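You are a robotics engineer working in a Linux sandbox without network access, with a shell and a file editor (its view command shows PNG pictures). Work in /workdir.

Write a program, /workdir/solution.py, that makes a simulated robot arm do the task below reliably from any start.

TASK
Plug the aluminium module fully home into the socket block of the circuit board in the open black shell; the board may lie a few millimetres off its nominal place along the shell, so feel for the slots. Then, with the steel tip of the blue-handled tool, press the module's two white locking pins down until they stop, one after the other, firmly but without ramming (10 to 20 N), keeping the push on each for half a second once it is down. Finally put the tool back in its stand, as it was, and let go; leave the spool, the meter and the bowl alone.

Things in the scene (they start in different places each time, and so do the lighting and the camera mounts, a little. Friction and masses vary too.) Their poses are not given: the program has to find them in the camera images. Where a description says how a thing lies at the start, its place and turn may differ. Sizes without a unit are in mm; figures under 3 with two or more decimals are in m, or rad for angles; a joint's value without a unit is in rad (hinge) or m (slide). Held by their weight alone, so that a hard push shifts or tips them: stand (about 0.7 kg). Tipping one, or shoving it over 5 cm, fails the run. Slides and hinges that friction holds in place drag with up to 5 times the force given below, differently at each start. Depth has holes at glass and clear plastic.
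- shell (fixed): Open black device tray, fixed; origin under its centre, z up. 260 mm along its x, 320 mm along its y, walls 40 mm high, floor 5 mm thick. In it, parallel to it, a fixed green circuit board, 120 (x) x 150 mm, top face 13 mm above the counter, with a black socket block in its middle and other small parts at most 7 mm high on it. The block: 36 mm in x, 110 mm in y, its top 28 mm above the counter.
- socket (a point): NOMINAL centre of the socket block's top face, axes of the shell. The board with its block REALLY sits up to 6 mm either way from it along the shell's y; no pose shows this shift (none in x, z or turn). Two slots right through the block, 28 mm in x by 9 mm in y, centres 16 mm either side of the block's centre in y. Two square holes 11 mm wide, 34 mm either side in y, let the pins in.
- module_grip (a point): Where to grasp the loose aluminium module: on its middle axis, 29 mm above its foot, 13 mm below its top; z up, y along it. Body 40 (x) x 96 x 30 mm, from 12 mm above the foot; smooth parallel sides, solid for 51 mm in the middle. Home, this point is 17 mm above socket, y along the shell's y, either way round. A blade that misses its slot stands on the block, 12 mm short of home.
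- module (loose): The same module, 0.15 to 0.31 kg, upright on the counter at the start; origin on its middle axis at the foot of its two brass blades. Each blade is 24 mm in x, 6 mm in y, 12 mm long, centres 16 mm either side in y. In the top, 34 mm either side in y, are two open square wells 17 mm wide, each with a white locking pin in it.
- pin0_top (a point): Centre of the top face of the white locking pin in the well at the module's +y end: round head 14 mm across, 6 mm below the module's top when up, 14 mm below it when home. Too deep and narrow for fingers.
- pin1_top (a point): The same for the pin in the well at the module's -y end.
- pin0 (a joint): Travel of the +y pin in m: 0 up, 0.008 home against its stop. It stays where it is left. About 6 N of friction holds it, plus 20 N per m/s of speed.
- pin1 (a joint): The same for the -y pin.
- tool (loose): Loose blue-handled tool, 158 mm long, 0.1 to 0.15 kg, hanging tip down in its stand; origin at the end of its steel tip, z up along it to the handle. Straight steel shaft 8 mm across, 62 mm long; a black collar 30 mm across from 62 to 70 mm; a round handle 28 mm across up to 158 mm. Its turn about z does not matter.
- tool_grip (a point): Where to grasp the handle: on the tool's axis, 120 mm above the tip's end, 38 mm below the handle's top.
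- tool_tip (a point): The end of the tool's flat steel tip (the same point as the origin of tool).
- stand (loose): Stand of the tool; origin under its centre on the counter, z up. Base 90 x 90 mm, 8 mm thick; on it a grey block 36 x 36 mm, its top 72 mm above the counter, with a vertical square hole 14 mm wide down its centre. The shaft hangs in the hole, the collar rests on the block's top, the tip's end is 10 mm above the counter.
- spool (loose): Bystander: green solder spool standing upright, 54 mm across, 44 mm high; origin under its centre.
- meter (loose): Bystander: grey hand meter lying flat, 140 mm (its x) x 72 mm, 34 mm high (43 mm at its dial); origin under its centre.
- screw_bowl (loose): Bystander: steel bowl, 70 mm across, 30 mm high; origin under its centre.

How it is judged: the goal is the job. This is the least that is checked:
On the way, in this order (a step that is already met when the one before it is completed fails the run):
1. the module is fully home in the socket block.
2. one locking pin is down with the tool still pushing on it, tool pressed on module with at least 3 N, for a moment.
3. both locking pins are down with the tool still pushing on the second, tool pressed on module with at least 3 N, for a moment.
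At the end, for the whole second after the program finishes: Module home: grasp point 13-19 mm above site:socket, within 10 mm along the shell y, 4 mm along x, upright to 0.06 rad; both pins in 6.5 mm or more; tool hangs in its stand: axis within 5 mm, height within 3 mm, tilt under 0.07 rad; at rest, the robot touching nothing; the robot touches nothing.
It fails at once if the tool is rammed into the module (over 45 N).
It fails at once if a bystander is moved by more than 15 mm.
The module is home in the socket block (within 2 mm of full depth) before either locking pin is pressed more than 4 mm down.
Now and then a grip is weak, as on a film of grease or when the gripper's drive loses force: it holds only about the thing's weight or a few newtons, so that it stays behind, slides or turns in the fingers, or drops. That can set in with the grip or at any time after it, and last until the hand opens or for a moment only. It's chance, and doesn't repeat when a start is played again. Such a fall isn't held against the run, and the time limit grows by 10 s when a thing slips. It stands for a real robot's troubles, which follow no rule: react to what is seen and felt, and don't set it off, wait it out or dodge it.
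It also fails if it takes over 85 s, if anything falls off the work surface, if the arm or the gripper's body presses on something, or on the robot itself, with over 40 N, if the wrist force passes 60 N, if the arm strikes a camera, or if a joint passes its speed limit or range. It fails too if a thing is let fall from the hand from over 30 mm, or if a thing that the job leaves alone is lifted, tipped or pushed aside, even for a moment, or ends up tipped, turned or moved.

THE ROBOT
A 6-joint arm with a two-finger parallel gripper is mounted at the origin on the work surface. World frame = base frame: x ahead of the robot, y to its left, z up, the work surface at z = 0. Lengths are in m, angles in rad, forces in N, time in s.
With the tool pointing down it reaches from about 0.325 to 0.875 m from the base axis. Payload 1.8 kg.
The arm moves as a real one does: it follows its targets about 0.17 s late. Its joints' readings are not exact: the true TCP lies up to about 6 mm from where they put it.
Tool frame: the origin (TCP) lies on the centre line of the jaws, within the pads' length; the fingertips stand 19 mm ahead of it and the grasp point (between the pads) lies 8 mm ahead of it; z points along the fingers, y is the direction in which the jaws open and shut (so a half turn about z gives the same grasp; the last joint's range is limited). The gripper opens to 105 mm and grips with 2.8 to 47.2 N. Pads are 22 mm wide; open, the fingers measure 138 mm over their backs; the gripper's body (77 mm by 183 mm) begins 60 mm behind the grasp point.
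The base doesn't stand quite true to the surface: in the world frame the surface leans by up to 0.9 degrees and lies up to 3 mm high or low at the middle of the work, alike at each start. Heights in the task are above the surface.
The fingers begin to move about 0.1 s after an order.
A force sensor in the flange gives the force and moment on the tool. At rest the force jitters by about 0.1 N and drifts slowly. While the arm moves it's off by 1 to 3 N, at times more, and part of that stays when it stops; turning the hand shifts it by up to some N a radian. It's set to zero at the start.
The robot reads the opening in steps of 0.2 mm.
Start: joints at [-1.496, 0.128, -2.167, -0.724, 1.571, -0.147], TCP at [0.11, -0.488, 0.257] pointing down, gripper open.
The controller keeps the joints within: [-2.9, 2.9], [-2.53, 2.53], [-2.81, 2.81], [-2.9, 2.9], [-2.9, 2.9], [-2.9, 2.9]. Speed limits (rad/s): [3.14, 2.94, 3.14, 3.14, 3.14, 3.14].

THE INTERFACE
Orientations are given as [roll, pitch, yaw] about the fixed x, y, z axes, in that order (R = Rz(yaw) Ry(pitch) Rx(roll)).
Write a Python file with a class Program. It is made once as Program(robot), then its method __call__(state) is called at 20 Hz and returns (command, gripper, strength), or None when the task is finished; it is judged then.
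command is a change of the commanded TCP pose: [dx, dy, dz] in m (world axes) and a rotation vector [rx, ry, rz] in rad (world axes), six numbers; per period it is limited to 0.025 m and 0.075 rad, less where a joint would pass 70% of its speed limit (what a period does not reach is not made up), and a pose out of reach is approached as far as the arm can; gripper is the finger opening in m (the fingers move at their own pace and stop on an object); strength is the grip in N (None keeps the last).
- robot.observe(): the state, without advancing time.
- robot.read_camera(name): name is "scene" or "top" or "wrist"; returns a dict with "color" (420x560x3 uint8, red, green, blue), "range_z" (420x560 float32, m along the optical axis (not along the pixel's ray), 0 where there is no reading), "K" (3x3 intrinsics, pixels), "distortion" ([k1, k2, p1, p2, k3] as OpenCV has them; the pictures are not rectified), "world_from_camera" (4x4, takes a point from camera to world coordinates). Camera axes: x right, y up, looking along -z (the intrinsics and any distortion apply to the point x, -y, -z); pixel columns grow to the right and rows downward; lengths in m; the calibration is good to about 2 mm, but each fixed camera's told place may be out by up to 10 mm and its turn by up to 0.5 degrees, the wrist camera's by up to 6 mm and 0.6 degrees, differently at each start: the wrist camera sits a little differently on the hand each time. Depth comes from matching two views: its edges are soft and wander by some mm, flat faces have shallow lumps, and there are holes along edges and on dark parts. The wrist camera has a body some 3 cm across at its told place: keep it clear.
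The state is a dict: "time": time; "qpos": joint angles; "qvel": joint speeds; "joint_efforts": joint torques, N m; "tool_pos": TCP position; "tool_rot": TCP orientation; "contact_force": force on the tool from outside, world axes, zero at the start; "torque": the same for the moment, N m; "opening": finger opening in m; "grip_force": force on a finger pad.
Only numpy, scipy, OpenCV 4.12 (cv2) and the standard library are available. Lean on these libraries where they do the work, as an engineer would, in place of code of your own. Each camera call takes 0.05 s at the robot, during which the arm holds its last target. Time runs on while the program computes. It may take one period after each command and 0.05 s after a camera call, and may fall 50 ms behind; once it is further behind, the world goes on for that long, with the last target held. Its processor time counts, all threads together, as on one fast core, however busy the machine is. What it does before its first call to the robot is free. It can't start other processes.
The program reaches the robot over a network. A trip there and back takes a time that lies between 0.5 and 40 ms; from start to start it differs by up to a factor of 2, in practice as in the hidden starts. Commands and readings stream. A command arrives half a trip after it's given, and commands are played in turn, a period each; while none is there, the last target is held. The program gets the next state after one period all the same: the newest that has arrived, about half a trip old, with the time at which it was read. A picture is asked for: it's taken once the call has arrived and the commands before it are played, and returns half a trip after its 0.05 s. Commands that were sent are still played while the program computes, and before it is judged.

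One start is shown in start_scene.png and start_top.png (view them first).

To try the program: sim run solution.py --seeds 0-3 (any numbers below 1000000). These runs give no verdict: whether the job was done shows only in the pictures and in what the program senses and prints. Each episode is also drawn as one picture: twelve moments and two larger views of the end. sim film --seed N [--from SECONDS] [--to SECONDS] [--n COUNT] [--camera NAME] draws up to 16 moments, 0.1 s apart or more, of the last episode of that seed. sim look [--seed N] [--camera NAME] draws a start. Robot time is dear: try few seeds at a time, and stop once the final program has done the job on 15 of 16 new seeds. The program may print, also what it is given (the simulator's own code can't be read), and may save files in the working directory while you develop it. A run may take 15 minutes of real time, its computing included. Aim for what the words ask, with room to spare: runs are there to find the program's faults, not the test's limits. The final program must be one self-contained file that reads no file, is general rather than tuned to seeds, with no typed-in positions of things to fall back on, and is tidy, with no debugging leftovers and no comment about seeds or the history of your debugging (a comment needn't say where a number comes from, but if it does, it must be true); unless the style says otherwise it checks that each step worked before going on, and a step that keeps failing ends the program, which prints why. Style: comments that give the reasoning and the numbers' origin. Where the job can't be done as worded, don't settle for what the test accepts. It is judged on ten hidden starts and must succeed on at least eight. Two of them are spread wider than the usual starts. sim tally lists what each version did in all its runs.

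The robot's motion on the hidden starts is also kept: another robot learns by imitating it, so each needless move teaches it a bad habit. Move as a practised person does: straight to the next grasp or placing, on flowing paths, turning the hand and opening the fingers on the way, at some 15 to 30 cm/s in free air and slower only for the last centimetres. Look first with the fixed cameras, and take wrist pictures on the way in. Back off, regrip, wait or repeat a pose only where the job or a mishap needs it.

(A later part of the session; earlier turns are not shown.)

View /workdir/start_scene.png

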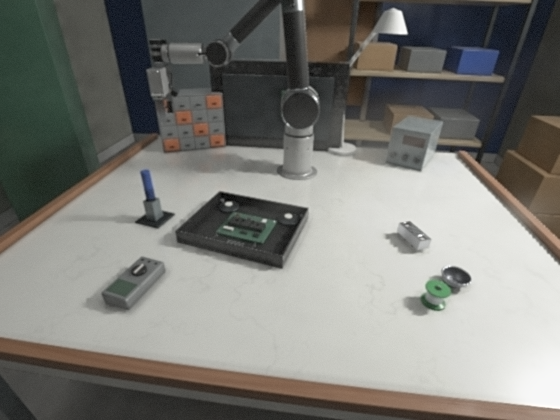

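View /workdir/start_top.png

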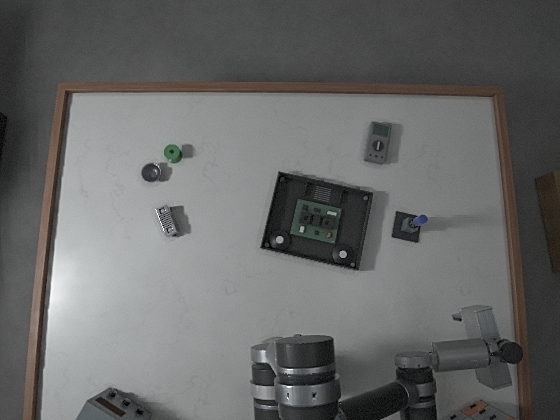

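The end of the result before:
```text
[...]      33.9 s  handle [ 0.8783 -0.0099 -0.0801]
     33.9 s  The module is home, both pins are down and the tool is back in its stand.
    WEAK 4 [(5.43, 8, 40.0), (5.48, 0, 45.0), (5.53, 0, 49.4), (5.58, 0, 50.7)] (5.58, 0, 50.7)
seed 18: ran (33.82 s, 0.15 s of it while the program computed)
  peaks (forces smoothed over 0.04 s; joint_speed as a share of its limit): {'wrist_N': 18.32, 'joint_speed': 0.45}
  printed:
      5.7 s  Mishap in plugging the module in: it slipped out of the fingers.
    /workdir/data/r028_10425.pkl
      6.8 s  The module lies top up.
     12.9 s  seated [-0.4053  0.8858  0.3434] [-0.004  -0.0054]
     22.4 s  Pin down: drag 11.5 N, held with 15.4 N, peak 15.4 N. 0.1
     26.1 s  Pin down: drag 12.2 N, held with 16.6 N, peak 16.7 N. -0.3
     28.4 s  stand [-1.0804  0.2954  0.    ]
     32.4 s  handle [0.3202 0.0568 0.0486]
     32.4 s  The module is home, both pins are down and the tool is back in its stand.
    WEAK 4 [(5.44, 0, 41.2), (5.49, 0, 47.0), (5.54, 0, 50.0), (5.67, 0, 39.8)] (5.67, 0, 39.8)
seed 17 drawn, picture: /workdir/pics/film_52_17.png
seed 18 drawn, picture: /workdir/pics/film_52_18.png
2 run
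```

```bash
cd /workdir; sim film --seed 11 --from 23 --to 27.5 --n 8 --camera scene; cat > dev/k.py <<'E'
from m import *
from solution import *
np.set_printoptions(precision=2,suppress=True,linewidth=200)
for k in('025','026'):
    log,_=load(k)
    l=[l for l in log if 'hang_tool' in l['names']][-1];print(l['st']['qpos'],l['sent'])
D=[l['st'] for k in('025','026','023','018','021') for l in load(k)[0][::10]]
def fk(p,q):
    T=frame(z=p[0],yaw=q[0])@frame(pitch=q[1])@frame(z=p[1])@frame(pitch=-q[2])@frame(y=p[3],z=p[2])@frame(pitch=q[3]);a=T[:3,3]
    T=T@frame(z=p[4])@frame(yaw=q[4]);return (T@frame(y=p[5]))[:3,3],a
best=None
for s in (1,-1):
  for s4 in (1,-1):
    r=least_squares(lambda p:np.ravel([fk(p,d['qpos']*[1,1,1,s4,s,1])[0]-d['tool_pos'] for d in D]),[.3,.5,.4,.07,.2,.2]);print(s,s4,r.cost,r.x.round(3))
E
python3 dev/k.py
```

```text
picture: /workdir/pics/part_4_11.png
[-0.53  1.36 -1.55 -2.14  0.47  0.7 ] [ 0.52 -0.42  0.13 -1.75 -1.24  0.  ]
[-0.55  1.29 -1.82 -2.27  0.48 -2.37] [ 0.46 -0.4   0.13  1.36  1.22  0.  ]
1 1 7.208292262378375e-30 [ 0.28  0.39  0.32  0.07  0.2  -0.2 ]
1 -1 4.223254558829158 [ 0.24  0.53  0.64  0.07  0.01 -0.12]
-1 1 1.182908700814933 [-0.02  0.35  0.22  0.07  0.28 -0.09]
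-1 -1 4.206694909551819 [-0.1   0.65  0.22  0.07  0.08 -0.12]
```

```bash
cd /workdir; python3 - <<'E'
import sys,re;sys.path.insert(0,'dev');from ed import Ed
e=Ed()
e.between('WRIST = 0.22','CLEAR_OPENING = 32','')
e.rep('''def either_way''','''def within_reach(hand):
    """Whether the arm gets to a slanted pose with its forearm clear of the counter.

    The lengths are fitted to the joint readings: the shoulder is 0.28 m up, upper arm and forearm
    span 0.14 to 0.71 m, and two links of 0.2 m at right angles lead from there to the TCP.
    """
    wrist = apply(hand, np.array([0, 0, 0.2]))
    radius = np.hypot(*wrist[:2])
    pitch = np.arctan2(hand[:2, 2] @ wrist[:2] / radius, hand[2, 2])
    out, up = radius - 0.2 * np.cos(pitch), wrist[2] + 0.2 * np.sin(pitch)
    return abs(twist(hand)) < MAX_TWIST and up > 0.075 and 0.15 < np.hypot(out, up - 0.28) < 0.7


def either_way''')
e.between('                wrist = np.hypot(*apply(grasp','                    grasps.append','''                if grasp[2, 2] > 0.6 and within_reach(grasp):
''')
e.between('    def sideways','    # ---- the tool','''    def sideways(self, pose):
        """Turn `pose` so that a slanted hand leans sideways. Leaning it towards the base would
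        bring the forearm down on the counter."""
        x, y, z = pose[:3, 3]
        return frame(x, y, z, np.arctan2(y, x) + np.copysign(np.pi / 2, twist(frame(*self.arm.goal))))

''')
e.rep('height), held)','height))')
e.rep('self.sideways(self.stand, self.tip)','self.sideways(self.stand)')
e.rep('''pose[:2, 3] > 0:
            pose = pose @ frame(yaw=np.pi)      # either side may go up: lean towards the base''','''pose[:2, 3] < 0:
            pose = pose @ frame(yaw=np.pi)      # either side may go up: lean away from the base''')
e.rep('''# From below the camera sees the stand, but the last joint then allows only 70 degrees.''','''# From below, the camera sees the stand. Beyond these slants it would come down among
            # the bystanders or, when on top, take the last joint to its limit.''')
e.rep('((0, 70), (np.pi, 85))','((0, 80), (np.pi, 65))')
e.rep('arm.z < stop + MM:','arm.z < stop + 2 * MM:')
e.rep(''' N, peak {peak:.1f} N. {(stop-arm.z)/MM:.1f}")''',''' N, "
                            f"peak {peak:.1f} N.")''')
e.s=re.sub(r'        self.report\(f"(seated|stand|handle) .*\n','',e.s)
e.rep('''            self.report(f"The module lies {face} up.")
''','')
e.rep('''            yield from self.roll_module(face, pose)''','''            self.report(f"The module lies {face} up; rolling it upright.")
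            yield from self.roll_module(face, pose)''')
e.rep('''        while not arm.held_width:
            found = yield from self.search(
                lambda view: find_fallen_module(view, self.board), 0.15,
                lambda survey: survey.module(self.board), "module")
            face, pose = found
''','''        if arm.held_width:
            return
        for _ in range(3):                  # upside down, it needs two rolls and a last look
            face, pose = yield from self.search(
                lambda view: find_fallen_module(view, self.board), 0.15,
                lambda survey: survey.module(self.board), "module")
''')
e.rep('''roll_module(face, pose)

''','''roll_module(face, pose)
        raise Failure("the module will not stand upright")

''')
# survey with either fixed camera
e.rep('''returns the top camera's view."""''','''returns the fixed cameras' views."""''')
e.rep('return self.view("top", shots["top"])','return [self.view(name, shots[name]) for name in ("top", "scene")]')
e.rep('from the top camera. Heights are above the counter as it sees it."""','''from a fixed camera. Heights are above the counter as it sees it.
    What is not seen is given as None."""''')
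e.rep('size and height, or None."""','size and height."""')
e.rep('''        raise Failure("the circuit board is not seen")
''','''        return None
''')
e.rep('''        if mask.sum() < 10:
            raise Failure("the tool is not seen in its stand")
        return frame(*np.median(self.points[mask][:, :2], axis=0), TOOL_TOP)''','''        return frame(*np.median(self.points[mask][:, :2], axis=0), TOOL_TOP) if mask.sum() > 10 else None''')
e.rep('blue is, or None.','blue is.')
e.between('    def job(self):','        yield from self.persist("plugging','''    def job(self):
        self.look_round()
''')
e.rep('''        self.commands = self.job()
''','''        self.survey = self.module = self.board = self.handle = self.stand = None
        self.in_hand = self.tip = self.lost_at = None
        self.pins_left, self.located = [-1, 1], False
        self.commands = self.job()
''')
e.rep('''    def persist(''','''    def look_round(self):
        """The rough layout from the top camera and, for what that misses, the scene camera."""
        for view in self.arm.calibrate():
            survey = Survey(view)
            self.survey = self.survey or survey
            if self.board is None:
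                self.board = survey.board()
            if self.handle is None:
                self.handle = survey.handle()
            if self.module is None and self.board is not None:
                self.module = survey.module(self.board)
            missing = [name for name, pose in (("board", self.board), ("tool", self.handle),
                                               ("module", self.module)) if pose is None]
            if not missing:
                return
        raise Failure(f"the fixed cameras do not show the {missing[0]}")

    def persist(''')
e.rep('''        pose = find(self.arm.look(), guess)
        if pose is None:
            yield from self.arm.settle()
            pose = find(self.arm.look(), guess)
        if pose is None:
            raise Mishap(f"the {name} is not where it was expected")
        return pose
''','''        for _ in range(2):
            view = self.arm.look()
            pose = find(view, guess)
            if pose is not None:
                return pose, view
            yield from self.arm.settle()
        raise Mishap(f"the {name} is not where it was expected")
''')
e.rep('self.module = yield from self.sight(','self.module, view = yield from self.sight(')
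e.rep('self.handle = yield from self.sight(','self.handle, _ = yield from self.sight(')
e.rep('''        grasp = self.module @ frame(z=GRASP_AHEAD - MODULE_GRIP)
''','''        # Open less if a neighbour stands where a finger, 17 mm thick, is to go down.
        x, y, z = view.cloud(self.module)[view.valid].T
        beside = abs(y[(abs(x) < 15 * MM) & (abs(y) > 28 * MM) & (abs(z + 5 * MM) < 20 * MM)])
        if len(beside) > 20:
            room = 2 * (np.partition(beside, 20)[20] - 20 * MM)
            arm.opening = np.clip(room, MODULE_SIZE[1] + 10 * MM, arm.opening)
        grasp = self.module @ frame(z=GRASP_AHEAD - MODULE_GRIP)
''')
e.save()
E
cat > dev/t.py <<'E'
import sys,pickle,glob,time;sys.path.insert(0,'.')
from solution import *
np.set_printoptions(precision=0,suppress=True,linewidth=200)
class R:
    def __init__(s,d):s.d=d
    def read_camera(s,n):return s.d[n]
for f in sorted(glob.glob('data/start*')):
    d=pickle.load(open(f,'rb'));a=Arm(R(d));a.sense(d['state']);t,s=[Survey(v) for v in a.calibrate()];b=t.board();m=t.module(b)
    x,y,z=apply(inv(m),t.points[t.seen]).T;g=np.sort(abs(y[(abs(x)<.02)&(abs(y)>.03)&(abs(z)<.02)]))
    print([None if q is None else (q-p)[:2,3]*1e3 for p,q in((b,s.board()),(m,s.module(b)),(t.handle(),s.handle()))],g[3:4]*1e3)
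E
python3 dev/t.py
cat > dev/chk.py <<'E'
"""after the job, go and photograph the pins"""
import sys;sys.path.insert(0,'/workdir/dev')
import inj,numpy as np
S=inj.S
class Program(inj.Program):
    def job(s):
        yield from super().job()
        a=s.arm;a.glide_to(s.module);yield from a.run(leave=.3);a.lift_to(.12);yield from a.settle();yield from a.wait(.3)
        v=a.look();m=S.find_module(v,s.module);b=S.find_board(v,s.board);x,y,z=v.cloud(m)[v.valid].T
        print('CHECK module',(S.inv(b)@m)[:3,3]*1e3,'pins',[np.median(z[(np.hypot(x-e*.034,y)<.005)&(z<-.003)])*1e3 for e in(-1,1)])
E
echo "drop press_pin 0.3" > dev/fault.txt; sim run dev/chk.py --seeds 11 ;echo "off 0 3.5" > dev/fault.txt; sim run dev/chk.py --seeds 19; echo "none" > dev/fault.txt; sim run dev/chk.py --seeds 20-22
```

```text
[array([-5., -1.]), array([236., 470.]), array([-1.,  0.])] [79.]
[array([ 17., -16.]), None, array([ 24., -17.])] [359.]
[array([-11.,   4.]), None, array([-0.,  4.])] [177.]
[array([ 5., 10.]), array([130., 691.]), array([12.,  7.])] [98.]
[array([ 4., -4.]), array([125.,  77.]), array([18., -3.])] [117.]
[array([7., 1.]), array([-9.,  4.]), array([18., -3.])] [213.]
[array([-11.,   2.]), None, array([-4.,  0.])] []
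[array([11.,  5.]), array([1., 7.]), array([18.,  1.])] []
[array([-6.,  7.]), array([214., 145.]), array([2., 6.])] [237.]
[array([11.,  1.]), array([249., 597.]), array([19.,  5.])] []
[array([ 1., -6.]), array([148., 781.]), array([10., -6.])] []
[array([ 9., -4.]), None, array([17., -7.])] [423.]
[array([6., 6.]), array([-5.,  4.]), array([11.,  8.])] [380.]
[array([-7., -3.]), array([-16.,  -2.]), array([ 3., -4.])] [166.]
[array([12., 16.]), array([ 1., 19.]), array([20., 20.])] [109.]
[array([-2., -6.]), array([-14.,  -3.]), array([  5., -10.])] [324.]
[array([ 5., -5.]), array([-5., -7.]), array([17., -5.])] [269.]
[array([19., -9.]), None, array([ 25., -12.])] [170.]
[array([ 4., -0.]), array([-16.,  -2.]), array([14.,  4.])] [247.]
[array([-14.,  -9.]), array([219., -99.]), array([-6., -7.])] [241.]
seed 11: ran (37.57 s, 0.17 s of it while the program computed)
  peaks (forces smoothed over 0.04 s; joint_speed as a share of its limit): {'wrist_N': 14.84, 'joint_speed': 0.69}
  printed:
     15.2 s  Mishap in the work with the tool: it slipped out of the fingers.
    /workdir/data/r029_13984.pkl
     16.3 s  The tool has fallen; taking it back to its stand.
     27.3 s  Mishap in the work with the tool: the tip missed the stand's hole.
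     30.2 s  Mishap in the work with the tool: the tip missed the stand's hole.
     33.2 s  Mishap in the work with the tool: the tip missed the stand's hole.
     36.2 s  Mishap in the work with the tool: the tip missed the stand's hole.
    Stopped: the work with the tool failed 5 times.
    WEAK 6 [(14.87, 8, 27.1), (14.92, 0, 32.2), (14.97, 0, 36.4), (15.02, 0, 37.6)] (15.12, 0, 25.3)
seed 11 drawn, picture: /workdir/pics/film_53_11.png
1 run
seed 19: ran (37.34 s, 0.11 s of it while the program computed)
  peaks (forces smoothed over 0.04 s; joint_speed as a share of its limit): {'wrist_N': 19.02, 'joint_speed': 0.27}
  printed:
     21.5 s  Pin down: drag 12.4 N, held with 16.4 N, peak 16.4 N.
     26.0 s  Pin down: drag 11.8 N, held with 15.2 N, peak 15.5 N.
     32.6 s  The module is home, both pins are down and the tool is back in its stand.
    CHECK module [ 0.4105 -1.7164 44.7435] pins [np.float32(-14.148649), np.float32(-14.114163)]
    /workdir/data/r030_15835.pkl
seed 19 drawn, picture: /workdir/pics/film_54_19.png
1 run
seed 20: ran (34.1 s, 0.28 s of it while the program computed)
  peaks (forces smoothed over 0.04 s; joint_speed as a share of its limit): {'wrist_N': 18.4, 'joint_speed': 0.28}
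  printed:
     19.6 s  Pin down: drag 12.2 N, held with 16.0 N, peak 16.1 N.
     24.0 s  Pin down: drag 12.3 N, held with 15.9 N, peak 16.0 N.
     29.9 s  The module is home, both pins are down and the tool is back in its stand.
    CHECK module [ 0.3745  1.3558 45.0228] pins [np.float32(-13.835345), np.float32(-14.186314)]
    /workdir/data/r032_17631.pkl
seed 21: ran (33.61 s, 0.19 s of it while the program computed)
  peaks (forces smoothed over 0.04 s; joint_speed as a share of its limit): {'wrist_N': 18.06, 'joint_speed': 0.33}
  printed:
     19.3 s  Pin down: drag 11.9 N, held with 15.2 N, peak 15.2 N.
     23.4 s  Pin down: drag 11.6 N, held with 15.6 N, peak 15.6 N.
     29.2 s  The module is home, both pins are down and the tool is back in its stand.
    CHECK module [ 0.4434  2.672  45.1884] pins [np.float32(-13.974523), np.float32(-14.111101)]
    /workdir/data/r033_17632.pkl
seed 22: ran (33.08 s, 0.33 s of it while the program computed)
  peaks (forces smoothed over 0.04 s; joint_speed as a share of its limit): {'wrist_N': 18.76, 'joint_speed': 0.26}
  printed:
     18.3 s  Pin down: drag 12.3 N, held with 16.1 N, peak 16.1 N.
     22.8 s  Pin down: drag 12.4 N, held with 16.3 N, peak 16.3 N.
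     28.7 s  The module is home, both pins are down and the tool is back in its stand.
    CHECK module [ 0.3694 -0.2085 44.7267] pins [np.float32(-13.542363), np.float32(-14.0117)]
    /workdir/data/r031_17633.pkl
seed 20 drawn, picture: /workdir/pics/film_57_20.png
seed 21 drawn, picture: /workdir/pics/film_57_21.png
seed 22 drawn, picture: /workdir/pics/film_57_22.png
3 run
```

```bash
cd /workdir; python3 dev/m2.py 029:-6 029:-5 029:-4; python3 dev/t3.py 029; python3 dev/p.py 029 19.5 22.5 3; python3 dev/p.py 029 25.6 27.5 3
cat > dev/sp.py <<'E'
from m import *
ims=[]
for k in sys.argv[1:]:
    log,views=load(k);t=np.array([l['st']['time'] for l in log]);P=np.array([l['hand'][:3,3] for l in log]);v=np.r_[0,np.linalg.norm(np.diff(P,axis=0),axis=1)/np.diff(t)]
    im=np.full((330,1900,3),255,np.uint8)
    for y,c in((v*800,(0,0,255)),(P[:,2]*1000,(255,0,0)),(np.array([l['force'][2] for l in log])*10,(0,150,0)),(np.array([l['st']['opening'] for l in log])*1000,(150,150,150))):
        cv2.polylines(im,[np.c_[t*60,310-y].astype(np.int32)],False,c,1,cv2.LINE_AA)
    for s in range(32):cv2.putText(im,str(s),(s*60,328),0,.4,(0,0,0))
    ims.append(im)
cv2.imwrite('pics/sp.png',np.vstack(ims))
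E
python3 dev/sp.py 031 032 033;  python3 dev/e.py 02{3..9} 03{1..3}
```

View /workdir/pics/m0.png

View /workdir/pics/sp.png

```text
029 16.3 search (array([0.407, 0.074, 0.049]), array([ 0.76 , -0.622, -0.19 ]), array([168., 169.]))
029 18.3 pick_aslant (array([0.407, 0.074, 0.05 ]), array([ 0.761, -0.617, -0.2  ]), array([265., 111.]))
029 25.9 return_tool [-3.61   2.772 -2.14 ]
029 28.9 return_tool [-0.212  0.364  0.048]
029 31.9 return_tool [-0.187  0.017  0.094]
029 34.8 return_tool [ 0.151 -0.069 -0.089]
19.52 pick_aslant/feel_down [501.   -2.2  68.7] [500.7  -2.5  73.5] [0.2 0.  0.2] 44.0 0.0
19.67 pick_aslant/feel_down [501.   -2.2  66.4] [500.8  -2.5  69.7] [0.3 0.1 0. ] 44.0 0.0
19.82 pick_aslant/feel_down [501.   -2.2  64.2] [501.   -2.5  67.4] [ 0.1 -0.3 -0. ] 44.0 0.0
19.97 pick_aslant/feel_down [501.   -2.2  61.9] [500.9  -2.5  65.1] [ 0.4 -0.1 -0.1] 44.0 0.0
20.12 pick_aslant/feel_down [501.   -2.2  59.7] [500.8  -2.5  62.6] [ 0.7  0.1 -0.1] 44.0 0.0
20.27 pick_aslant/feel_down [501.   -2.2  57.4] [500.8  -2.5  60.3] [0.5 0.3 0.2] 44.0 0.0
20.42 pick_aslant/feel_down [501.   -2.2  55.2] [500.8  -2.5  58.1] [ 0.4 -0.1 -0.1] 44.0 0.0
20.57 pick_aslant/feel_down [501.   -2.2  52.9] [500.8  -2.5  55.8] [0.5 0.2 0.3] 44.0 0.0
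20.72 pick_aslant/feel_down [501.   -2.2  50.7] [500.8  -2.4  53.5] [-0.2  0.1 -0.2] 44.0 0.0
20.87 pick_aslant/feel_down [501.   -2.2  48.4] [500.7  -2.4  51.3] [0.2 0.1 0.1] 44.0 0.0
21.02 pick_aslant/feel_down [501.   -2.2  46.2] [500.8  -2.5  49. ] [-0.2 -0.   0.4] 44.0 0.0
21.17 pick_aslant/feel_down [501.   -2.2  43.9] [500.8  -2.5  46.8] [0.2 0.1 0.7] 44.0 0.0
21.32 pick_aslant/feel_down [501.   -2.2  41.7] [500.8  -2.5  44.5] [ 0.3 -0.3  0.2] 44.0 0.0
21.47 pick_aslant/feel_down [501.   -2.2  39.4] [500.8  -2.5  42.3] [0.6 0.1 0.1] 44.0 0.0
21.62 pick_aslant/feel_down [501.   -2.2  37.2] [500.8  -2.5  40. ] [ 0.   0.1 -0. ] 44.0 0.0
21.77 grasp/wait [501.   -2.2  37.2] [500.7  -2.4  37.8] [-0.   0.3 -0.1] 44.0 0.0
21.92 pick_aslant/grasp [501.   -2.2  37.2] [500.6  -2.4  36.3] [ 0.2  0.3 -0.1] 30.8 0.0
22.07 pick_aslant/run [500.6  -2.4  36.7] [500.7  -2.4  36.2] [-0.   0.2  0.1] 26.9 45.0
22.22 pick_aslant/run [500.6  -2.4  43.5] [500.7  -2.4  36.2] [-0.2  0.3  0. ] 26.9 45.0
22.37 pick_aslant/run [500.6  -2.4  60.7] [500.7  -2.4  36.5] [ 0.3 -0.2 -1.6] 26.9 45.0
25.62 return_tool/settle [403.6 457.6 211. ] [410.3 435.1 215.9] [-2.8  4.1 -7.2] 26.9 45.0
25.77 return_tool/settle [403.6 457.6 211. ] [409.5 437.2 212.6] [-2.9  3.7 -6.9] 26.9 45.0
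25.92 hang_tool/run [403.7 457.5 211. ] [408.8 439.3 212.2] [-2.6  3.4 -6.7] 26.9 45.0
26.16 hang_tool/run [407.2 453.7 211. ] [407.9 440.7 210.6] [-3.1  3.1 -6.7] 26.9 45.0
26.31 enter/feel_down [416.8 443.2 210.1] [408.4 441.2 211. ] [-0.4 -0.5 -0.4] 26.9 45.0
26.46 enter/feel_down [425.5 433.8 204.8] [411.8 439.4 207.9] [-0.5  0.8  0.5] 26.9 45.0
26.61 enter/feel_down [427.6 431.5 197.5] [420.6 429.6 204. ] [0.4 0.1 0.2] 26.9 45.0
26.76 enter/feel_down [427.6 431.5 194.4] [426.9 422.8 201.3] [ 0.6  0.3 -0.2] 26.9 45.0
26.91 enter/feel_down [427.6 431.5 192.1] [429.2 420.2 198.4] [ 0.2  0.5 -0.2] 26.9 45.0
27.06 enter/feel_down [427.6 431.5 189.9] [430.6 417.3 193.7] [-0.1 -0.6  0.1] 26.9 45.0
27.21 enter/feel_down [427.6 431.5 187.6] [431.6 416.  191.2] [-0.8 -0.6  3.2] 26.9 45.0
27.36 recover_tool/run [428.5 432.3 188.6] [432.9 416.4 190.9] [-1.2 -1.2 11.1] 26.9 44.9
023 r 0.65 yaw 1.47 [2.3 0.2] [ 0.3 -0.4] [ 0.  -0.3] [ 0.2 -0. ] in hand [ 0.1  0.2  4.1 -6.2]
024 r 0.53 yaw 1.37 [ 0.2 -0.3] [ 0.1 -0.6] [ 0.1 -0.7] [ 0.1 -0.5] in hand [-0.   0.3  2.7 -7.4]
025 r 0.47 yaw 1.51 [3.1 1. ] [2.2 0.9] [0.1 0.2] [-0.1  0.3] in hand [-0.6  0.2  3.   2.9]
026 r 0.68 yaw 1.37 [ 1.8 -3. ] [ 0.2 -2.1] [ 0.1 -1. ] [ 0.1 -0.3] in hand [ 1.3  0.3  3.4 11.4]
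027 r 0.59 yaw -1.63 [ 2.5 -0.8] [ 1.3 -0.9] [-0.  -0.9] [-0.  -1.1] in hand [0.6 0.  5.1 2.4]
028 r 0.62 yaw -1.76 [ 1.8 -0.5] [ 0.5 -0.5] [-0.1 -0.5] [-0.  -0.6] in hand [-0.3  0.1  4.  -1.4]
029 r 0.53 yaw 1.37 [ 0.4 -0.2] [ 0.4 -0.5] [ 0.4 -0.6] [ 0.4 -0.5] in hand [-0.1  0.2  2.9 -5.8]
031 r 0.58 yaw 1.65 [-1.1 -0.7] [0.4 0.2] [1.  0.2] [1.  0.4] in hand [-1.5  0.3  2.4  3.8]
032 r 0.63 yaw -1.56 [-2.  -0.6] [-1.1 -0.6] [0.5 0.3] [0.4 0.1] in hand [-0.4  0.5  2.5  6.2]
033 r 0.61 yaw -1.75 [-0.8 -0. ] [0.1 0.2] [1.1 1.5] [1.1 1.3] in hand [1.6 0.5 3.3 2.3]
```

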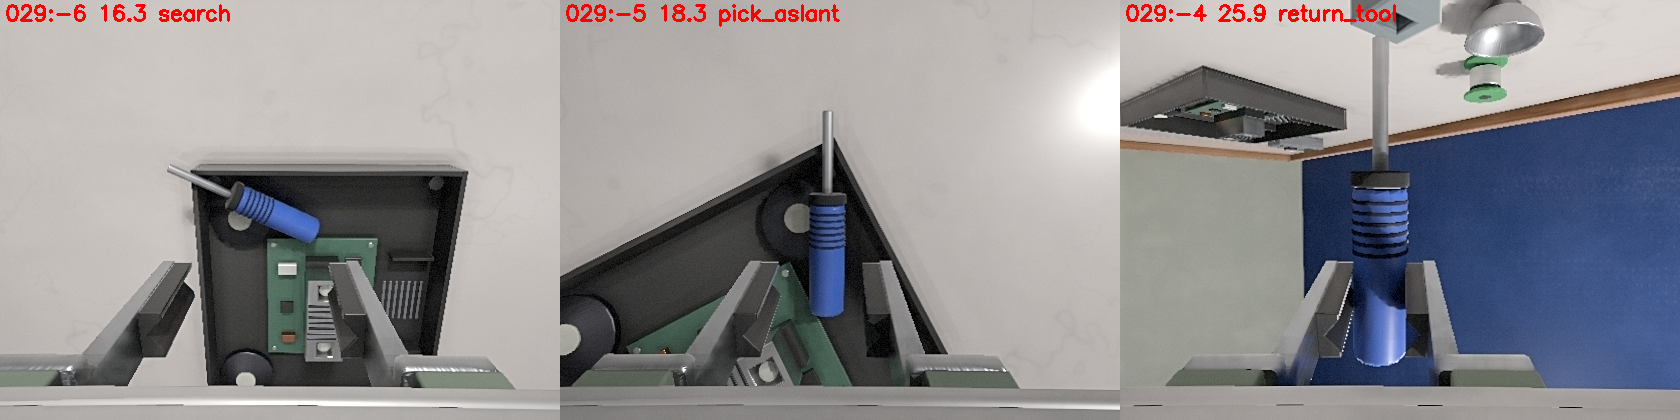

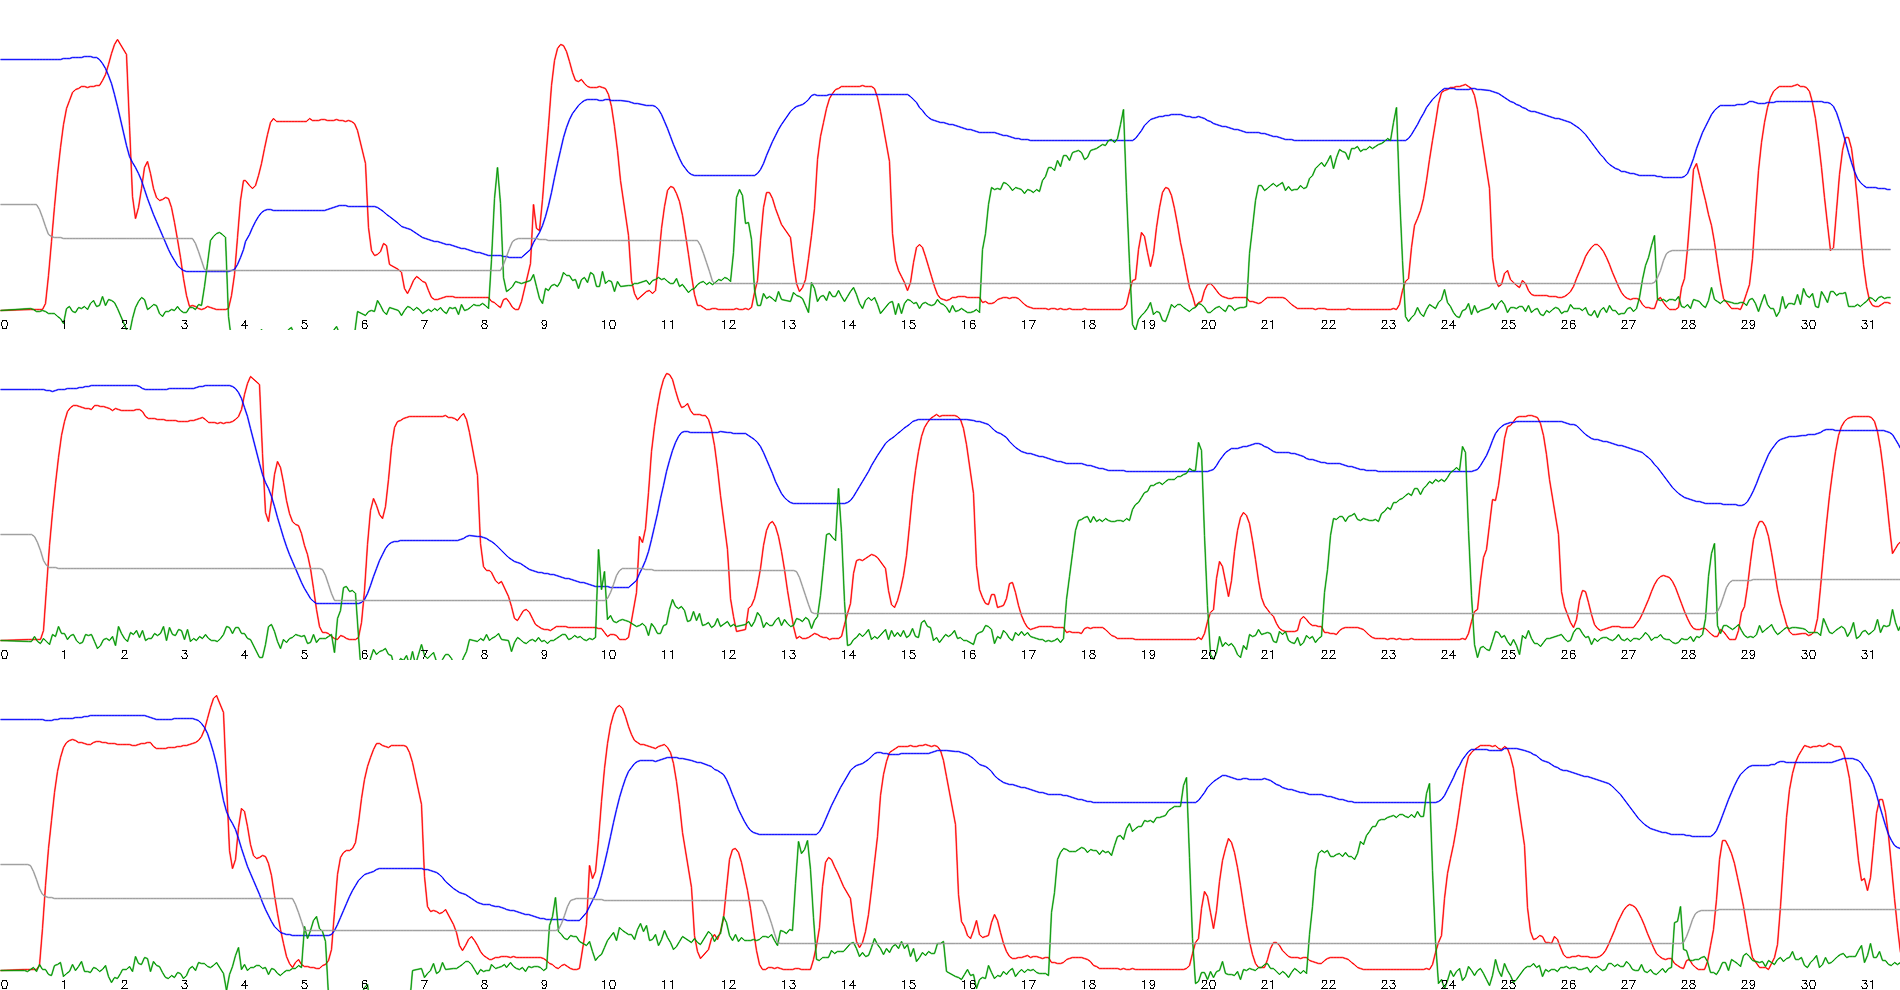

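```bash
cd /workdir && wc -l solution.py && sed -n 1,480p solution.py
```

```bash
cd /workdir && sed -n 480,960p solution.py
```

```bash
cd /workdir && sed -n 960,1500p solution.py
```

```text
1452 solution.py
"""Plug the module into its socket, press both locking pins with the tool, put the tool back.

The fixed cameras give a rough layout (good to 1-2 cm). Each thing is then measured with the
wrist camera on the way in. That camera rides on the hand, so the arm's own error of up to
6 mm drops out; the error of its mount is measured at the start, from the finger pads. The
last millimetres of every contact are left to the force sensor.

Frames: everything is worked out in the counter's frame (z up, 0 on the surface). The "hand"
frame is the tool frame turned over: z up, x towards the wrist camera, y across the jaws.
The frames of the things lie on their top faces, x along the long side. Units: m, rad, N, s.
Sizes are from the task's description unless they are marked as measured.
"""
from collections import deque

import cv2
import numpy as np
from scipy import ndimage
from scipy.optimize import least_squares
from scipy.spatial import KDTree
from scipy.spatial.transform import Rotation

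cv2.setNumThreads(1)

MM = 0.001
PERIOD = 0.05

# Things.
MODULE_SIZE = np.array([96, 40]) * MM
MODULE_TOP = 42 * MM            # above the foot of the blades
MODULE_GRIP = 13 * MM           # below the top
BODY, BLADE, BLADE_AT = 30 * MM, 12 * MM, 16 * MM
WELL_AT, WELL_WIDTH = 34 * MM, 17 * MM
PIN_UP, PIN_TRAVEL = 6 * MM, 8 * MM
BOARD_SIZE = np.array([150, 120]) * MM
BOARD_TOP, BLOCK_TOP = 13 * MM, 28 * MM
HOME_TOP = BLOCK_TOP - BLADE + MODULE_TOP - BOARD_TOP   # plugged module's top above the board
BLOCK_SIZE = np.array([110, 36]) * MM
SHELL_SIZE, SHELL_TOP = np.array([320, 260]) * MM, 40 * MM
TOOL_LENGTH, TOOL_GRIP, HANDLE_RADIUS = 158 * MM, 38 * MM, 14 * MM
TOOL_TOP = 168 * MM             # of the handle, with the tool hanging in its stand
SHAFT, SHAFT_RADIUS, COLLAR = 62 * MM, 4 * MM, 8 * MM
PLATE_WIDTH, PLATE_TOP = 90 * MM, 8 * MM
POST_WIDTH, HOLE_WIDTH, STAND_TOP = 36 * MM, 14 * MM, 72 * MM

# Hand and arm.
GRASP_AHEAD, TIPS_AHEAD = 8 * MM, 19 * MM
GRIP = 45.0                     # near the most: the tool has to pass the push on by friction
ABOVE_TOOL = TOOL_TOP + TIPS_AHEAD + 20 * MM    # the fingertips pass 2 cm over the handle
MAX_OPENING = 105 * MM
CLEAR_OPENING = 32 * MM         # opened this much wider than the thing to be grasped
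# A pace is a top speed and the time to reach it. The controller allows 0.5 m/s and 1.5 rad/s.
FREE, TURN = (0.28, 0.5), (1.1, 0.5)
NEAR = (0.16, 0.5)
# Measured: at the free pace's acceleration the shoulder lags and the hand swerves by 6 mm,
# which a hole with 3 mm of play does not allow. This pace has a quarter of that acceleration.
GENTLE = (0.11, 0.75)
CRAWL = (0.012, 0.35)           # for the last 3 mm before the slots, without overshoot
MIN_RADIUS = 0.36               # paths keep outside the 0.325 m that the arm cannot reach
MAX_TWIST = 2.55                # last joint's 2.9 rad, less the arm's sideways offset and a margin
LAG = 0.25                      # measured, from a command to the reading that shows it
FEEL_SPEED = 0.015              # the arm's lag overruns an unforeseen stop by 3 mm at this speed
FORCE_GAIN = 0.5 * MM           # m/s per N; calm with that lag at the measured 4 to 8 N/mm
TOUCH = 4.0                     # well clear of the force sensor's jitter once it is zeroed
BUMP = 28.0                     # well above its wander of up to 8 N, and below every limit
PRESS = 15.0                    # middle of the 10 to 20 N asked for
MAX_PRESS = 36.0                # a pin may drag with five times its 6 N; 45 N counts as ramming
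HOLD = 0.6                      # the half second asked for, and two periods to spare
TRIES = 5


class Mishap(Exception):
    """A step did not work; it may be tried again."""


class Failure(Exception):
    """The job cannot go on."""


# ------------------------------------------------------------------------------ geometry

def frame(x=0.0, y=0.0, z=0.0, yaw=0.0, pitch=0.0, roll=0.0):
    pose = np.eye(4)
    pose[:3, :3] = Rotation.from_euler("ZYX", [yaw, pitch, roll]).as_matrix()
    pose[:3, 3] = x, y, z
    return pose


def coords(pose):
    """The inverse of frame()."""
    return np.r_[pose[:3, 3], Rotation.from_matrix(pose[:3, :3]).as_euler("ZYX")]


def apply(pose, points):
    return points @ pose[:3, :3].T.astype(points.dtype) + pose[:3, 3].astype(points.dtype)


def wrap(angle, period=2 * np.pi):
    return (angle + period / 2) % period - period / 2


def tipped(normal):
    """The least rotation that takes z to the normal."""
    pose = np.eye(4)
    pose[:3, :3] = Rotation.align_vectors([normal], [[0, 0, 1]])[0].as_matrix()
    return pose


def fit_plane(points, bands):
    """(a, b, c) of z = a x + b y + c, fitted again to the points within each band in turn."""
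    design = np.c_[points[:, :2], np.ones(len(points))]
    plane = np.array([0, 0, np.median(points[:, 2])])
    for band in bands:
        near = abs(points[:, 2] - design @ plane) < band
        plane = np.linalg.lstsq(design[near], points[near, 2], rcond=None)[0]
    return plane


def commonest(heights):
    """The height of a level face among those of its walls and of what is near it."""
    counts, edges = np.histogram(heights, np.arange(heights.min(), heights.max() + 2 * MM, 1.5 * MM))
    return np.median(heights[abs(heights - edges[counts.argmax()] - 0.75 * MM) < 2 * MM])


def bounding_box(xy):
    """Centre, length, width and direction of the smallest rectangle round the points."""
    centre, (length, width), angle = cv2.minAreaRect(xy.astype(np.float32))
    if length < width:
        length, width, angle = width, length, angle + 90
    return np.array(centre), length, width, np.radians(angle)


inv = np.linalg.inv
FLIP = frame(roll=np.pi)        # tool frame <-> hand frame; also y-up camera <-> OpenCV camera


# ------------------------------------------------------------------------------ pictures

class View:
    """One picture with its camera's pose (OpenCV axes) and, for the wrist, the hand's."""

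    ray_tables = {}

    def __init__(self, name, shot, pose, hand=None):
        self.color, self.depth = shot["color"], shot["range_z"]
        self.K, self.distortion = np.array(shot["K"]), np.array(shot["distortion"], float)
        self.pose, self.hand = pose, hand
        self.valid = self.depth > 0
        if name not in self.ray_tables:
            v, u = np.indices(self.depth.shape, np.float32)
            flat = cv2.undistortPoints(np.dstack([u, v]).reshape(-1, 1, 2), self.K, self.distortion)
            self.ray_tables[name] = np.dstack([flat.reshape(*u.shape, 2), np.ones_like(u)])
        self.rays = self.ray_tables[name]

    def cloud(self, origin=np.eye(4)):
        """Every pixel's point, in the frame `origin`."""
        return cv2.transform(self.rays * self.depth[..., None], (inv(origin) @ self.pose)[:3])

    def project(self, points):
        """Pixels of points. Written out because cv2.projectPoints is slow on large grids."""
        local = apply(inv(self.pose), points)
        x, y = local[..., 0] / local[..., 2], local[..., 1] / local[..., 2]
        k1, k2, p1, p2, k3 = self.distortion
        r2 = x * x + y * y
        radial = 1 + r2 * (k1 + r2 * (k2 + r2 * k3))
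        u = x * radial + 2 * p1 * x * y + p2 * (r2 + 2 * x * x)
        v = y * radial + 2 * p2 * x * y + p1 * (r2 + 2 * y * y)
        return np.stack([u, v], -1) * np.diag(self.K)[:2] + self.K[:2, 2]

    def flatten(self, image, pose, half_size, step=MM):
        """The image as it lies on the xy plane of `pose`; columns run along x."""
        x, y = plan_grid(half_size, step)
        return sample(image, self.project(apply(pose, np.dstack([x, y, 0 * x]))))

    def grey(self):
        return cv2.cvtColor(self.color, cv2.COLOR_RGB2GRAY).astype(np.float32)

    def green(self):
        return cv2.transform(self.color.astype(np.float32), np.array([[-0.5, 1, -0.5]]))


def plan_grid(half_size, step=MM):
    nx, ny = np.round(np.asarray(half_size) / step).astype(int)
    return np.meshgrid(np.arange(-nx, nx + 1) * step, np.arange(-ny, ny + 1) * step)


def sample(image, pixels):
    return cv2.remap(image, pixels.astype(np.float32), None, cv2.INTER_LINEAR)


def grow(mask, pixels):
    return cv2.dilate(mask.astype(np.uint8), np.ones((2 * pixels + 1,) * 2, np.uint8)) > 0


def box(length, width, at=0.0):
    """Test for a rectangle about the origin or, with `at`, for two that far to either side."""
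    return lambda x, y: (abs(abs(x) - at) < length / 2) & (abs(y) < width / 2)


def stencil(size, face=None, holes=None, rim=6 * MM):
    """+1 on a face (by default a rectangle), -1 in its holes and on a rim round it; 1 mm grid."""
    x, y = plan_grid(np.asarray(size) / 2 + rim, MM / 4)
    inside = (face or box(*size))(x, y) & (True if holes is None else ~holes(x, y))
    return cv2.GaussianBlur(np.where(inside, 1, -1).astype(np.float32), (0, 0), 2)[::4, ::4].copy()


MODULE_STENCIL = stencil(MODULE_SIZE, holes=box(WELL_WIDTH, WELL_WIDTH, WELL_AT))
SIDE_STENCIL = stencil([MODULE_SIZE[0], BODY])
BOARD_STENCIL = stencil(BOARD_SIZE, rim=10 * MM)
PLATE_STENCIL = stencil([PLATE_WIDTH] * 2)
POST_STENCIL = stencil([POST_WIDTH] * 2, holes=box(HOLE_WIDTH, HOLE_WIDTH))
HANDLE_STENCIL = stencil([2 * HANDLE_RADIUS] * 2, lambda x, y: np.hypot(x, y) < HANDLE_RADIUS)


def match(view, evidence, pose, shape, slack, turns=(0.0,)):
    """Slide and turn a stencil on the plane of `pose` to where the evidence fits it best.

    The evidence is +1 on the face, -1 beside it and 0 where the view is blocked. Returns the
    pose and the fit, which is 1 for a perfect match with nothing hidden.
    """
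    half = (np.array(shape.shape[::-1]) // 2 + round(slack / MM)) * MM
    plan = view.flatten(evidence.astype(np.float32), pose, half)
    middle = tuple(half / MM)
    best = None
    for turn in turns:
        spin = cv2.getRotationMatrix2D(middle, np.degrees(turn), 1)
        fit = cv2.matchTemplate(cv2.warpAffine(plan, spin, plan.shape[::-1]), shape, cv2.TM_CCORR)
        if best is None or fit.max() > best[0].max():
            best = fit, turn
    fit, turn = best
    # The centroid of the peak's cap places it to a fraction of the grid.
    cap = np.maximum(fit - fit.max() + 0.04 * abs(shape).sum(), 0)
    blobs = ndimage.label(cap)[0]
    row, column = ndimage.center_of_mass(cap, blobs, blobs.flat[fit.argmax()])
    x, y = (np.array([column, row]) - fit.shape[0] // 2) * MM
    return pose @ frame(yaw=turn) @ frame(x, y), fit.max() / abs(shape).sum()


def match_face(view, pose, shape, slack, turns=(0.0,), band=2.5 * MM):
    """match() for a face on the xy plane of `pose`, by its outline in the depth picture.

    The top `band` of every wall that faces the camera passes for face too, while the far edges
    are true. Matching half a band lower shares that error evenly, so that it cancels.
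    """
    height = view.cloud(pose)[..., 2]
    known = view.valid & ~grow(view.valid & (height > 2 * band), 2)
    evidence = np.where(height > -band, 1, -1) * known
    pose, fit = match(view, evidence, pose @ frame(z=-band / 2), shape, slack, turns)
    return pose @ frame(z=band / 2), fit


def outline(segments, step):
    """Points on (start, end, outward direction) segments, and each one's outward direction."""
    points, outward = [], []
    for start, end, direction in segments:
        count = int(np.linalg.norm(np.subtract(end, start)) / step) + 1
        points.append(np.linspace(start, end, count))
        outward.append(np.tile(direction, (count, 1)))
    tangents = np.vstack([np.gradient(p, axis=0) for p in points])
    return np.vstack(points), tangents, np.vstack(outward)


def edge_normals(view, points, tangents, outward):
    pixels = view.project(points)
    normals = (view.project(points + tangents) - pixels)[:, ::-1] * [1, -1]
    side = ((view.project(points + MM * outward) - pixels) * normals).sum(1)
    return normals * (np.sign(side) / np.linalg.norm(normals, axis=1))[:, None]


def snap(image, pixels, normals, reach):
    """The steepest rise of the image within `reach` pixels along each normal, and its size."""
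    steps = np.arange(-reach, reach + 0.1, 0.25)
    line = pixels[:, None] + steps[:, None] * normals[:, None]
    rise = sample(image, line + normals[:, None]) - sample(image, line - normals[:, None])
    rise = ndimage.gaussian_filter1d(rise, 2, axis=1)
    best = rise.argmax(1)
    return pixels + steps[best, None] * normals, rise.max(1) * (best % (len(steps) - 1) > 0)


def fit_edges(project, start, found, normals):
    """The parameters for which project(parameters) lies on the edges found."""
    return least_squares(lambda p: ((project(p) - found) * normals).sum(1), start,
                         loss="soft_l1", f_scale=0.5, x_scale=MM, xtol=1e-4, max_nfev=12).x


# ------------------------------------------------------------------------------ finding things

def mount_error(view, opening):
    """How far the wrist camera sits from its told place; `view` is in the hand's frame.

    The dark pads stand out against the counter. They are 22 mm wide and, as measured in the
    pictures, reach from 11 mm below the TCP to 30 mm above it.
    """
    edge, low, high, gap = 11 * MM, -11 * MM, 30 * MM, opening / 2
    segments = []
    for side in (1, -1):
        inner, outer = side * (gap + MM), side * (gap + 6 * MM)
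        segments += [((edge, inner, low), (edge, outer, low), (1, 0, 0)),
                     ((-edge, inner, high), (-edge, outer, high), (-1, 0, 0)),
                     ((-edge, side * gap, low + 6 * MM), (-edge, side * gap, high - 3 * MM),
                      (0, -side, 0))]
    points, tangents, outward = outline(segments, 0.7 * MM)
    normals = edge_normals(view, points, tangents, outward)
    image = np.log(view.grey() + 20)
    # Try every whole millimetre of the 6 mm that the mount may be out, then refine.
    shifts = np.mgrid[-7:8, -7:8, -7:8].reshape(3, -1, 1).transpose(1, 2, 0) * MM
    pixels, soft = view.project(points - shifts), cv2.GaussianBlur(image, (0, 0), 1)
    contrast = sample(soft, pixels + 2 * normals) - sample(soft, pixels - 2 * normals)
    shift = shifts[np.clip(contrast, -0.5, 0.5).mean(1).argmax(), 0]
    for reach in (4, 2.5):
        found, rise = snap(image, view.project(points - shift), normals, reach)
        good = rise > 0.1
        if good.mean() < 0.6:
            raise Failure("the finger pads are not seen, so the wrist camera cannot be calibrated")
        shift = fit_edges(lambda s: view.project(points[good] - s), shift, found[good], normals[good])
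    return shift


def within_work_area(points):
    """Ahead of the base and within reach, with some 10 cm to spare for the things' size."""
    radius = np.hypot(points[..., 0], points[..., 1])
    return (radius > 0.25) & (radius < 0.97) & (points[..., 0] > 0.1)


def counter_plane(view):
    points = view.cloud()[::4, ::4][view.valid[::4, ::4]]
    points = points[within_work_area(points) & (abs(points[:, 2]) < 35 * MM)]
    return fit_plane(points, np.array([20, 10, 6, 5]) * MM)


class Survey:
    """The rough layout from a fixed camera. Heights are above the counter as it sees it.
    What is not seen is given as None."""

    def __init__(self, view):
        self.view = view
        a, b, c = counter_plane(view)
        self.ground = frame(z=c) @ tipped([-a, -b, 1])
        self.points = view.cloud(self.ground)
        self.height = self.points[..., 2]
        self.seen = view.valid & within_work_area(self.points)
        # The counter is white, which takes out the colour and the strength of the light.
        color = cv2.GaussianBlur(view.color, (5, 5), 0).astype(np.float32)
        color /= np.median(color[self.seen & (abs(self.height) < 5 * MM)][::20], axis=0)
        red, green, blue = cv2.split(color)
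        self.green = (green - (red + blue) / 2) / (green + 0.1)     # measured: board 0.08 to 0.17
        self.blue = (blue - red) / (blue + 0.1)

    def board(self):
        """The largest green patch. Dark parts lack depth, so rays are cut at the board's height."""
        camera = inv(self.ground) @ self.view.pose
        rays = cv2.transform(self.view.rays, camera[:3, :3])
        points = camera[:3, 3] + rays * (BOARD_TOP - camera[2, 3]) / rays[..., 2:]
        mask = within_work_area(points) & (self.green > 0.045)
        mask &= ~self.view.valid | (self.height > -20 * MM)
        blobs, count = ndimage.label(ndimage.binary_opening(mask, np.ones((3, 3))))
        if count:
            patch = blobs == 1 + np.bincount(blobs.ravel())[1:].argmax()
            patch &= self.green > np.percentile(self.green[patch], 75) / 2
            centre, length, width, yaw = bounding_box(points[patch][:, :2])
            if np.allclose([length, width], BOARD_SIZE + 10 * MM, atol=25 * MM):   # colour bleeds
                return frame(*centre, BOARD_TOP, yaw)
        return None

    def module(self, board):
        """The raised patch outside the shell that is nearest to the module in size and height."""
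        in_shell = (abs(apply(inv(board), self.points)[..., :2]) < SHELL_SIZE / 2 + 12 * MM).all(-1)
        blobs, _ = ndimage.label(self.seen & ~in_shell & (self.height > 24 * MM))
        best, least = None, 30 * MM         # measured: module under 12 mm, bystanders over 45
        for label in np.flatnonzero(np.bincount(blobs.ravel())[1:] > 60) + 1:
            points = self.points[blobs == label]
            centre, length, width, yaw = bounding_box(points[:, :2])
            top = np.percentile(points[:, 2], 75)
            misfit = np.linalg.norm([*([length, width] - MODULE_SIZE), 2 * (top - MODULE_TOP)])
            if misfit < least:
                best, least = frame(*centre, MODULE_TOP, yaw), misfit
        return best

    def handle(self):
        """The top of the only blue thing that is so tall."""
        mask = self.seen & (self.blue > 0.12) & (abs(self.height - TOOL_TOP + 10 * MM) < 25 * MM)
        return frame(*np.median(self.points[mask][:, :2], axis=0), TOOL_TOP) if mask.sum() > 10 else None

    def fallen_tool(self):
        """Where something low and blue is."""
        mask = self.seen & (self.blue > 0.12) & (abs(self.height - 40 * MM) < 30 * MM)
        return frame(*np.median(self.points[mask], axis=0)) if mask.sum() > 30 else None

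    def free_spot(self, near):
        """The nearest place within easy reach that has 14 cm of bare counter all round it."""
        taken = self.points[self.seen & (self.height > 12 * MM)][:, :2]
        spots = self.points[::4, ::4][self.seen[::4, ::4]][:, :2]
        spots = spots[(abs(np.linalg.norm(spots, axis=1) - 0.52) < 0.1) & (spots[:, 0] > 0.28)]
        spots = spots[KDTree(taken).query(spots)[0] > 0.14]
        if not len(spots):
            raise Failure("there is no room to stand the module up")
        return spots[np.linalg.norm(spots - near, axis=1).argmin()].astype(float)


def main_plane(points, max_tilt):
    """Pose of the plane that holds the most points (RANSAC), with its origin on the z axis."""
    points = points[::len(points) // 1500 + 1].astype(float)
    a, b, c = points[np.random.default_rng(0).integers(len(points), size=(3, 150))]
    normals = np.cross(b - a, c - a)
    normals *= (np.sign(normals[:, 2]) / (np.linalg.norm(normals, axis=1) + 1e-12))[:, None]
    near = abs(points @ normals.T - (a * normals).sum(1)) < 1.5 * MM
    support = near.sum(0) * (normals[:, 2] > np.cos(max_tilt))
    if support.max() < 30:
        return None
    slope_x, slope_y, height = fit_plane(points[near[:, support.argmax()]], [1, 1.5 * MM])
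    return frame(z=height) @ tipped([-slope_x, -slope_y, 1])


def find_module(view, guess, slack=25 * MM, rise=15 * MM, max_tilt=0.15, max_turn=0.14):
    """The module's top face near `guess`, or None: first its plane, then its outline and wells."""
    points = view.cloud(guess)[::2, ::2][view.valid[::2, ::2]]
    points = points[(abs(points) < [*(MODULE_SIZE / 2 + slack / 2), rise]).all(1)]
    plane = main_plane(points, max_tilt) if len(points) > 100 else None
    if plane is None:
        return None
    pose, fit = match_face(view, guess @ plane, MODULE_STENCIL, slack,
                           np.arange(-max_turn, max_turn + 0.01, 0.035))
    return pose if fit > 0.5 else None      # measured: 0.8 in full view


def find_board(view, guess, slack=25 * MM):
    """The board's top face near `guess`, or None, from as much of its outline as is in sight."""
    points, green = view.cloud(guess), cv2.GaussianBlur(view.green(), (0, 0), 0.8)
    near = view.valid & (abs(points[..., 2]) < 12 * MM)
    near &= (abs(points[..., 0]) < BOARD_SIZE[0] / 2) & (abs(points[..., 1]) < BOARD_SIZE[1] / 2)
    if near.sum() < 500:
        return None
    level = np.percentile(green[near], 75)
    height = np.median(points[..., 2][near & (green >= level)])
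    pose = guess @ frame(z=height)
    clear = ~grow(view.valid & (points[..., 2] > height + 20 * MM), 4)
    evidence = np.clip(2 * green / level - 1, -1, 1) * clear
    pose, _ = match(view, evidence, pose, BOARD_STENCIL, slack, np.arange(-2, 3) * 0.03)

    x, y = BOARD_SIZE / 2
    cut = 4 * MM                            # corners are rounded off by the blur
    segments = [((s * x, cut - y, 0), (s * x, y - cut, 0), (s, 0, 0)) for s in (1, -1)]
    segments += [((cut - x, s * y, 0), (x - cut, s * y, 0), (0, s, 0)) for s in (1, -1)]
    rim, tangents, outward = outline(segments, 2 * MM)
    for reach in (6, 3):
        points = apply(pose, rim)
        normals = edge_normals(view, points, tangents @ pose[:3, :3].T, outward @ pose[:3, :3].T)
        found, rise = snap(-green, view.project(points), normals, reach)
        good = (rise > 0.15 * level) & (sample(clear.astype(np.float32), found[None])[0] > 0.99)
        if abs(outward[good]).sum(0)[:2].min() < 15:        # 3 cm of an end and of a side
            return None
        dx, dy, turn = fit_edges(
            lambda p: view.project(apply(pose @ frame(p[0], p[1], yaw=p[2]), rim[good])),
            np.zeros(3), found[good], normals[good])
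        pose = pose @ frame(dx, dy, yaw=turn)
    return pose


def find_handle(view, guess, slack=25 * MM):
    """The top face of the upright tool's handle near `guess`, or None."""
    points = view.cloud(guess)
    near = view.valid & (np.hypot(points[..., 0], points[..., 1]) < HANDLE_RADIUS + slack)
    heights = points[..., 2][near & (abs(points[..., 2]) < 12 * MM)]
    if len(heights) < 150:
        return None
    pose, fit = match_face(view, guess @ frame(z=commonest(heights)), HANDLE_STENCIL, slack)
    return pose if fit > 0.5 else None


def find_stand(view, guess, turns=np.arange(-2, 3) * 0.04):
    """The mouth of the stand's hole near `guess`, or None. An upright tool hides most of the
    hole, so this goes by the base plate, of which about half stays in sight."""
    plate = guess @ frame(z=PLATE_TOP - STAND_TOP)
    pose, fit = match_face(view, plate, PLATE_STENCIL, 15 * MM, turns, PLATE_TOP / 2)
    return pose @ frame(z=STAND_TOP - PLATE_TOP) if fit > 0.25 else None


def find_mouth(view, guess, slack=40 * MM):
    """The same for a slanted hand, which sees the top of the stand's post but not its plate."""
    points = view.cloud(guess)[view.valid]
    heights = points[(abs(points) < [slack, slack, 8 * MM]).all(1), 2]
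```

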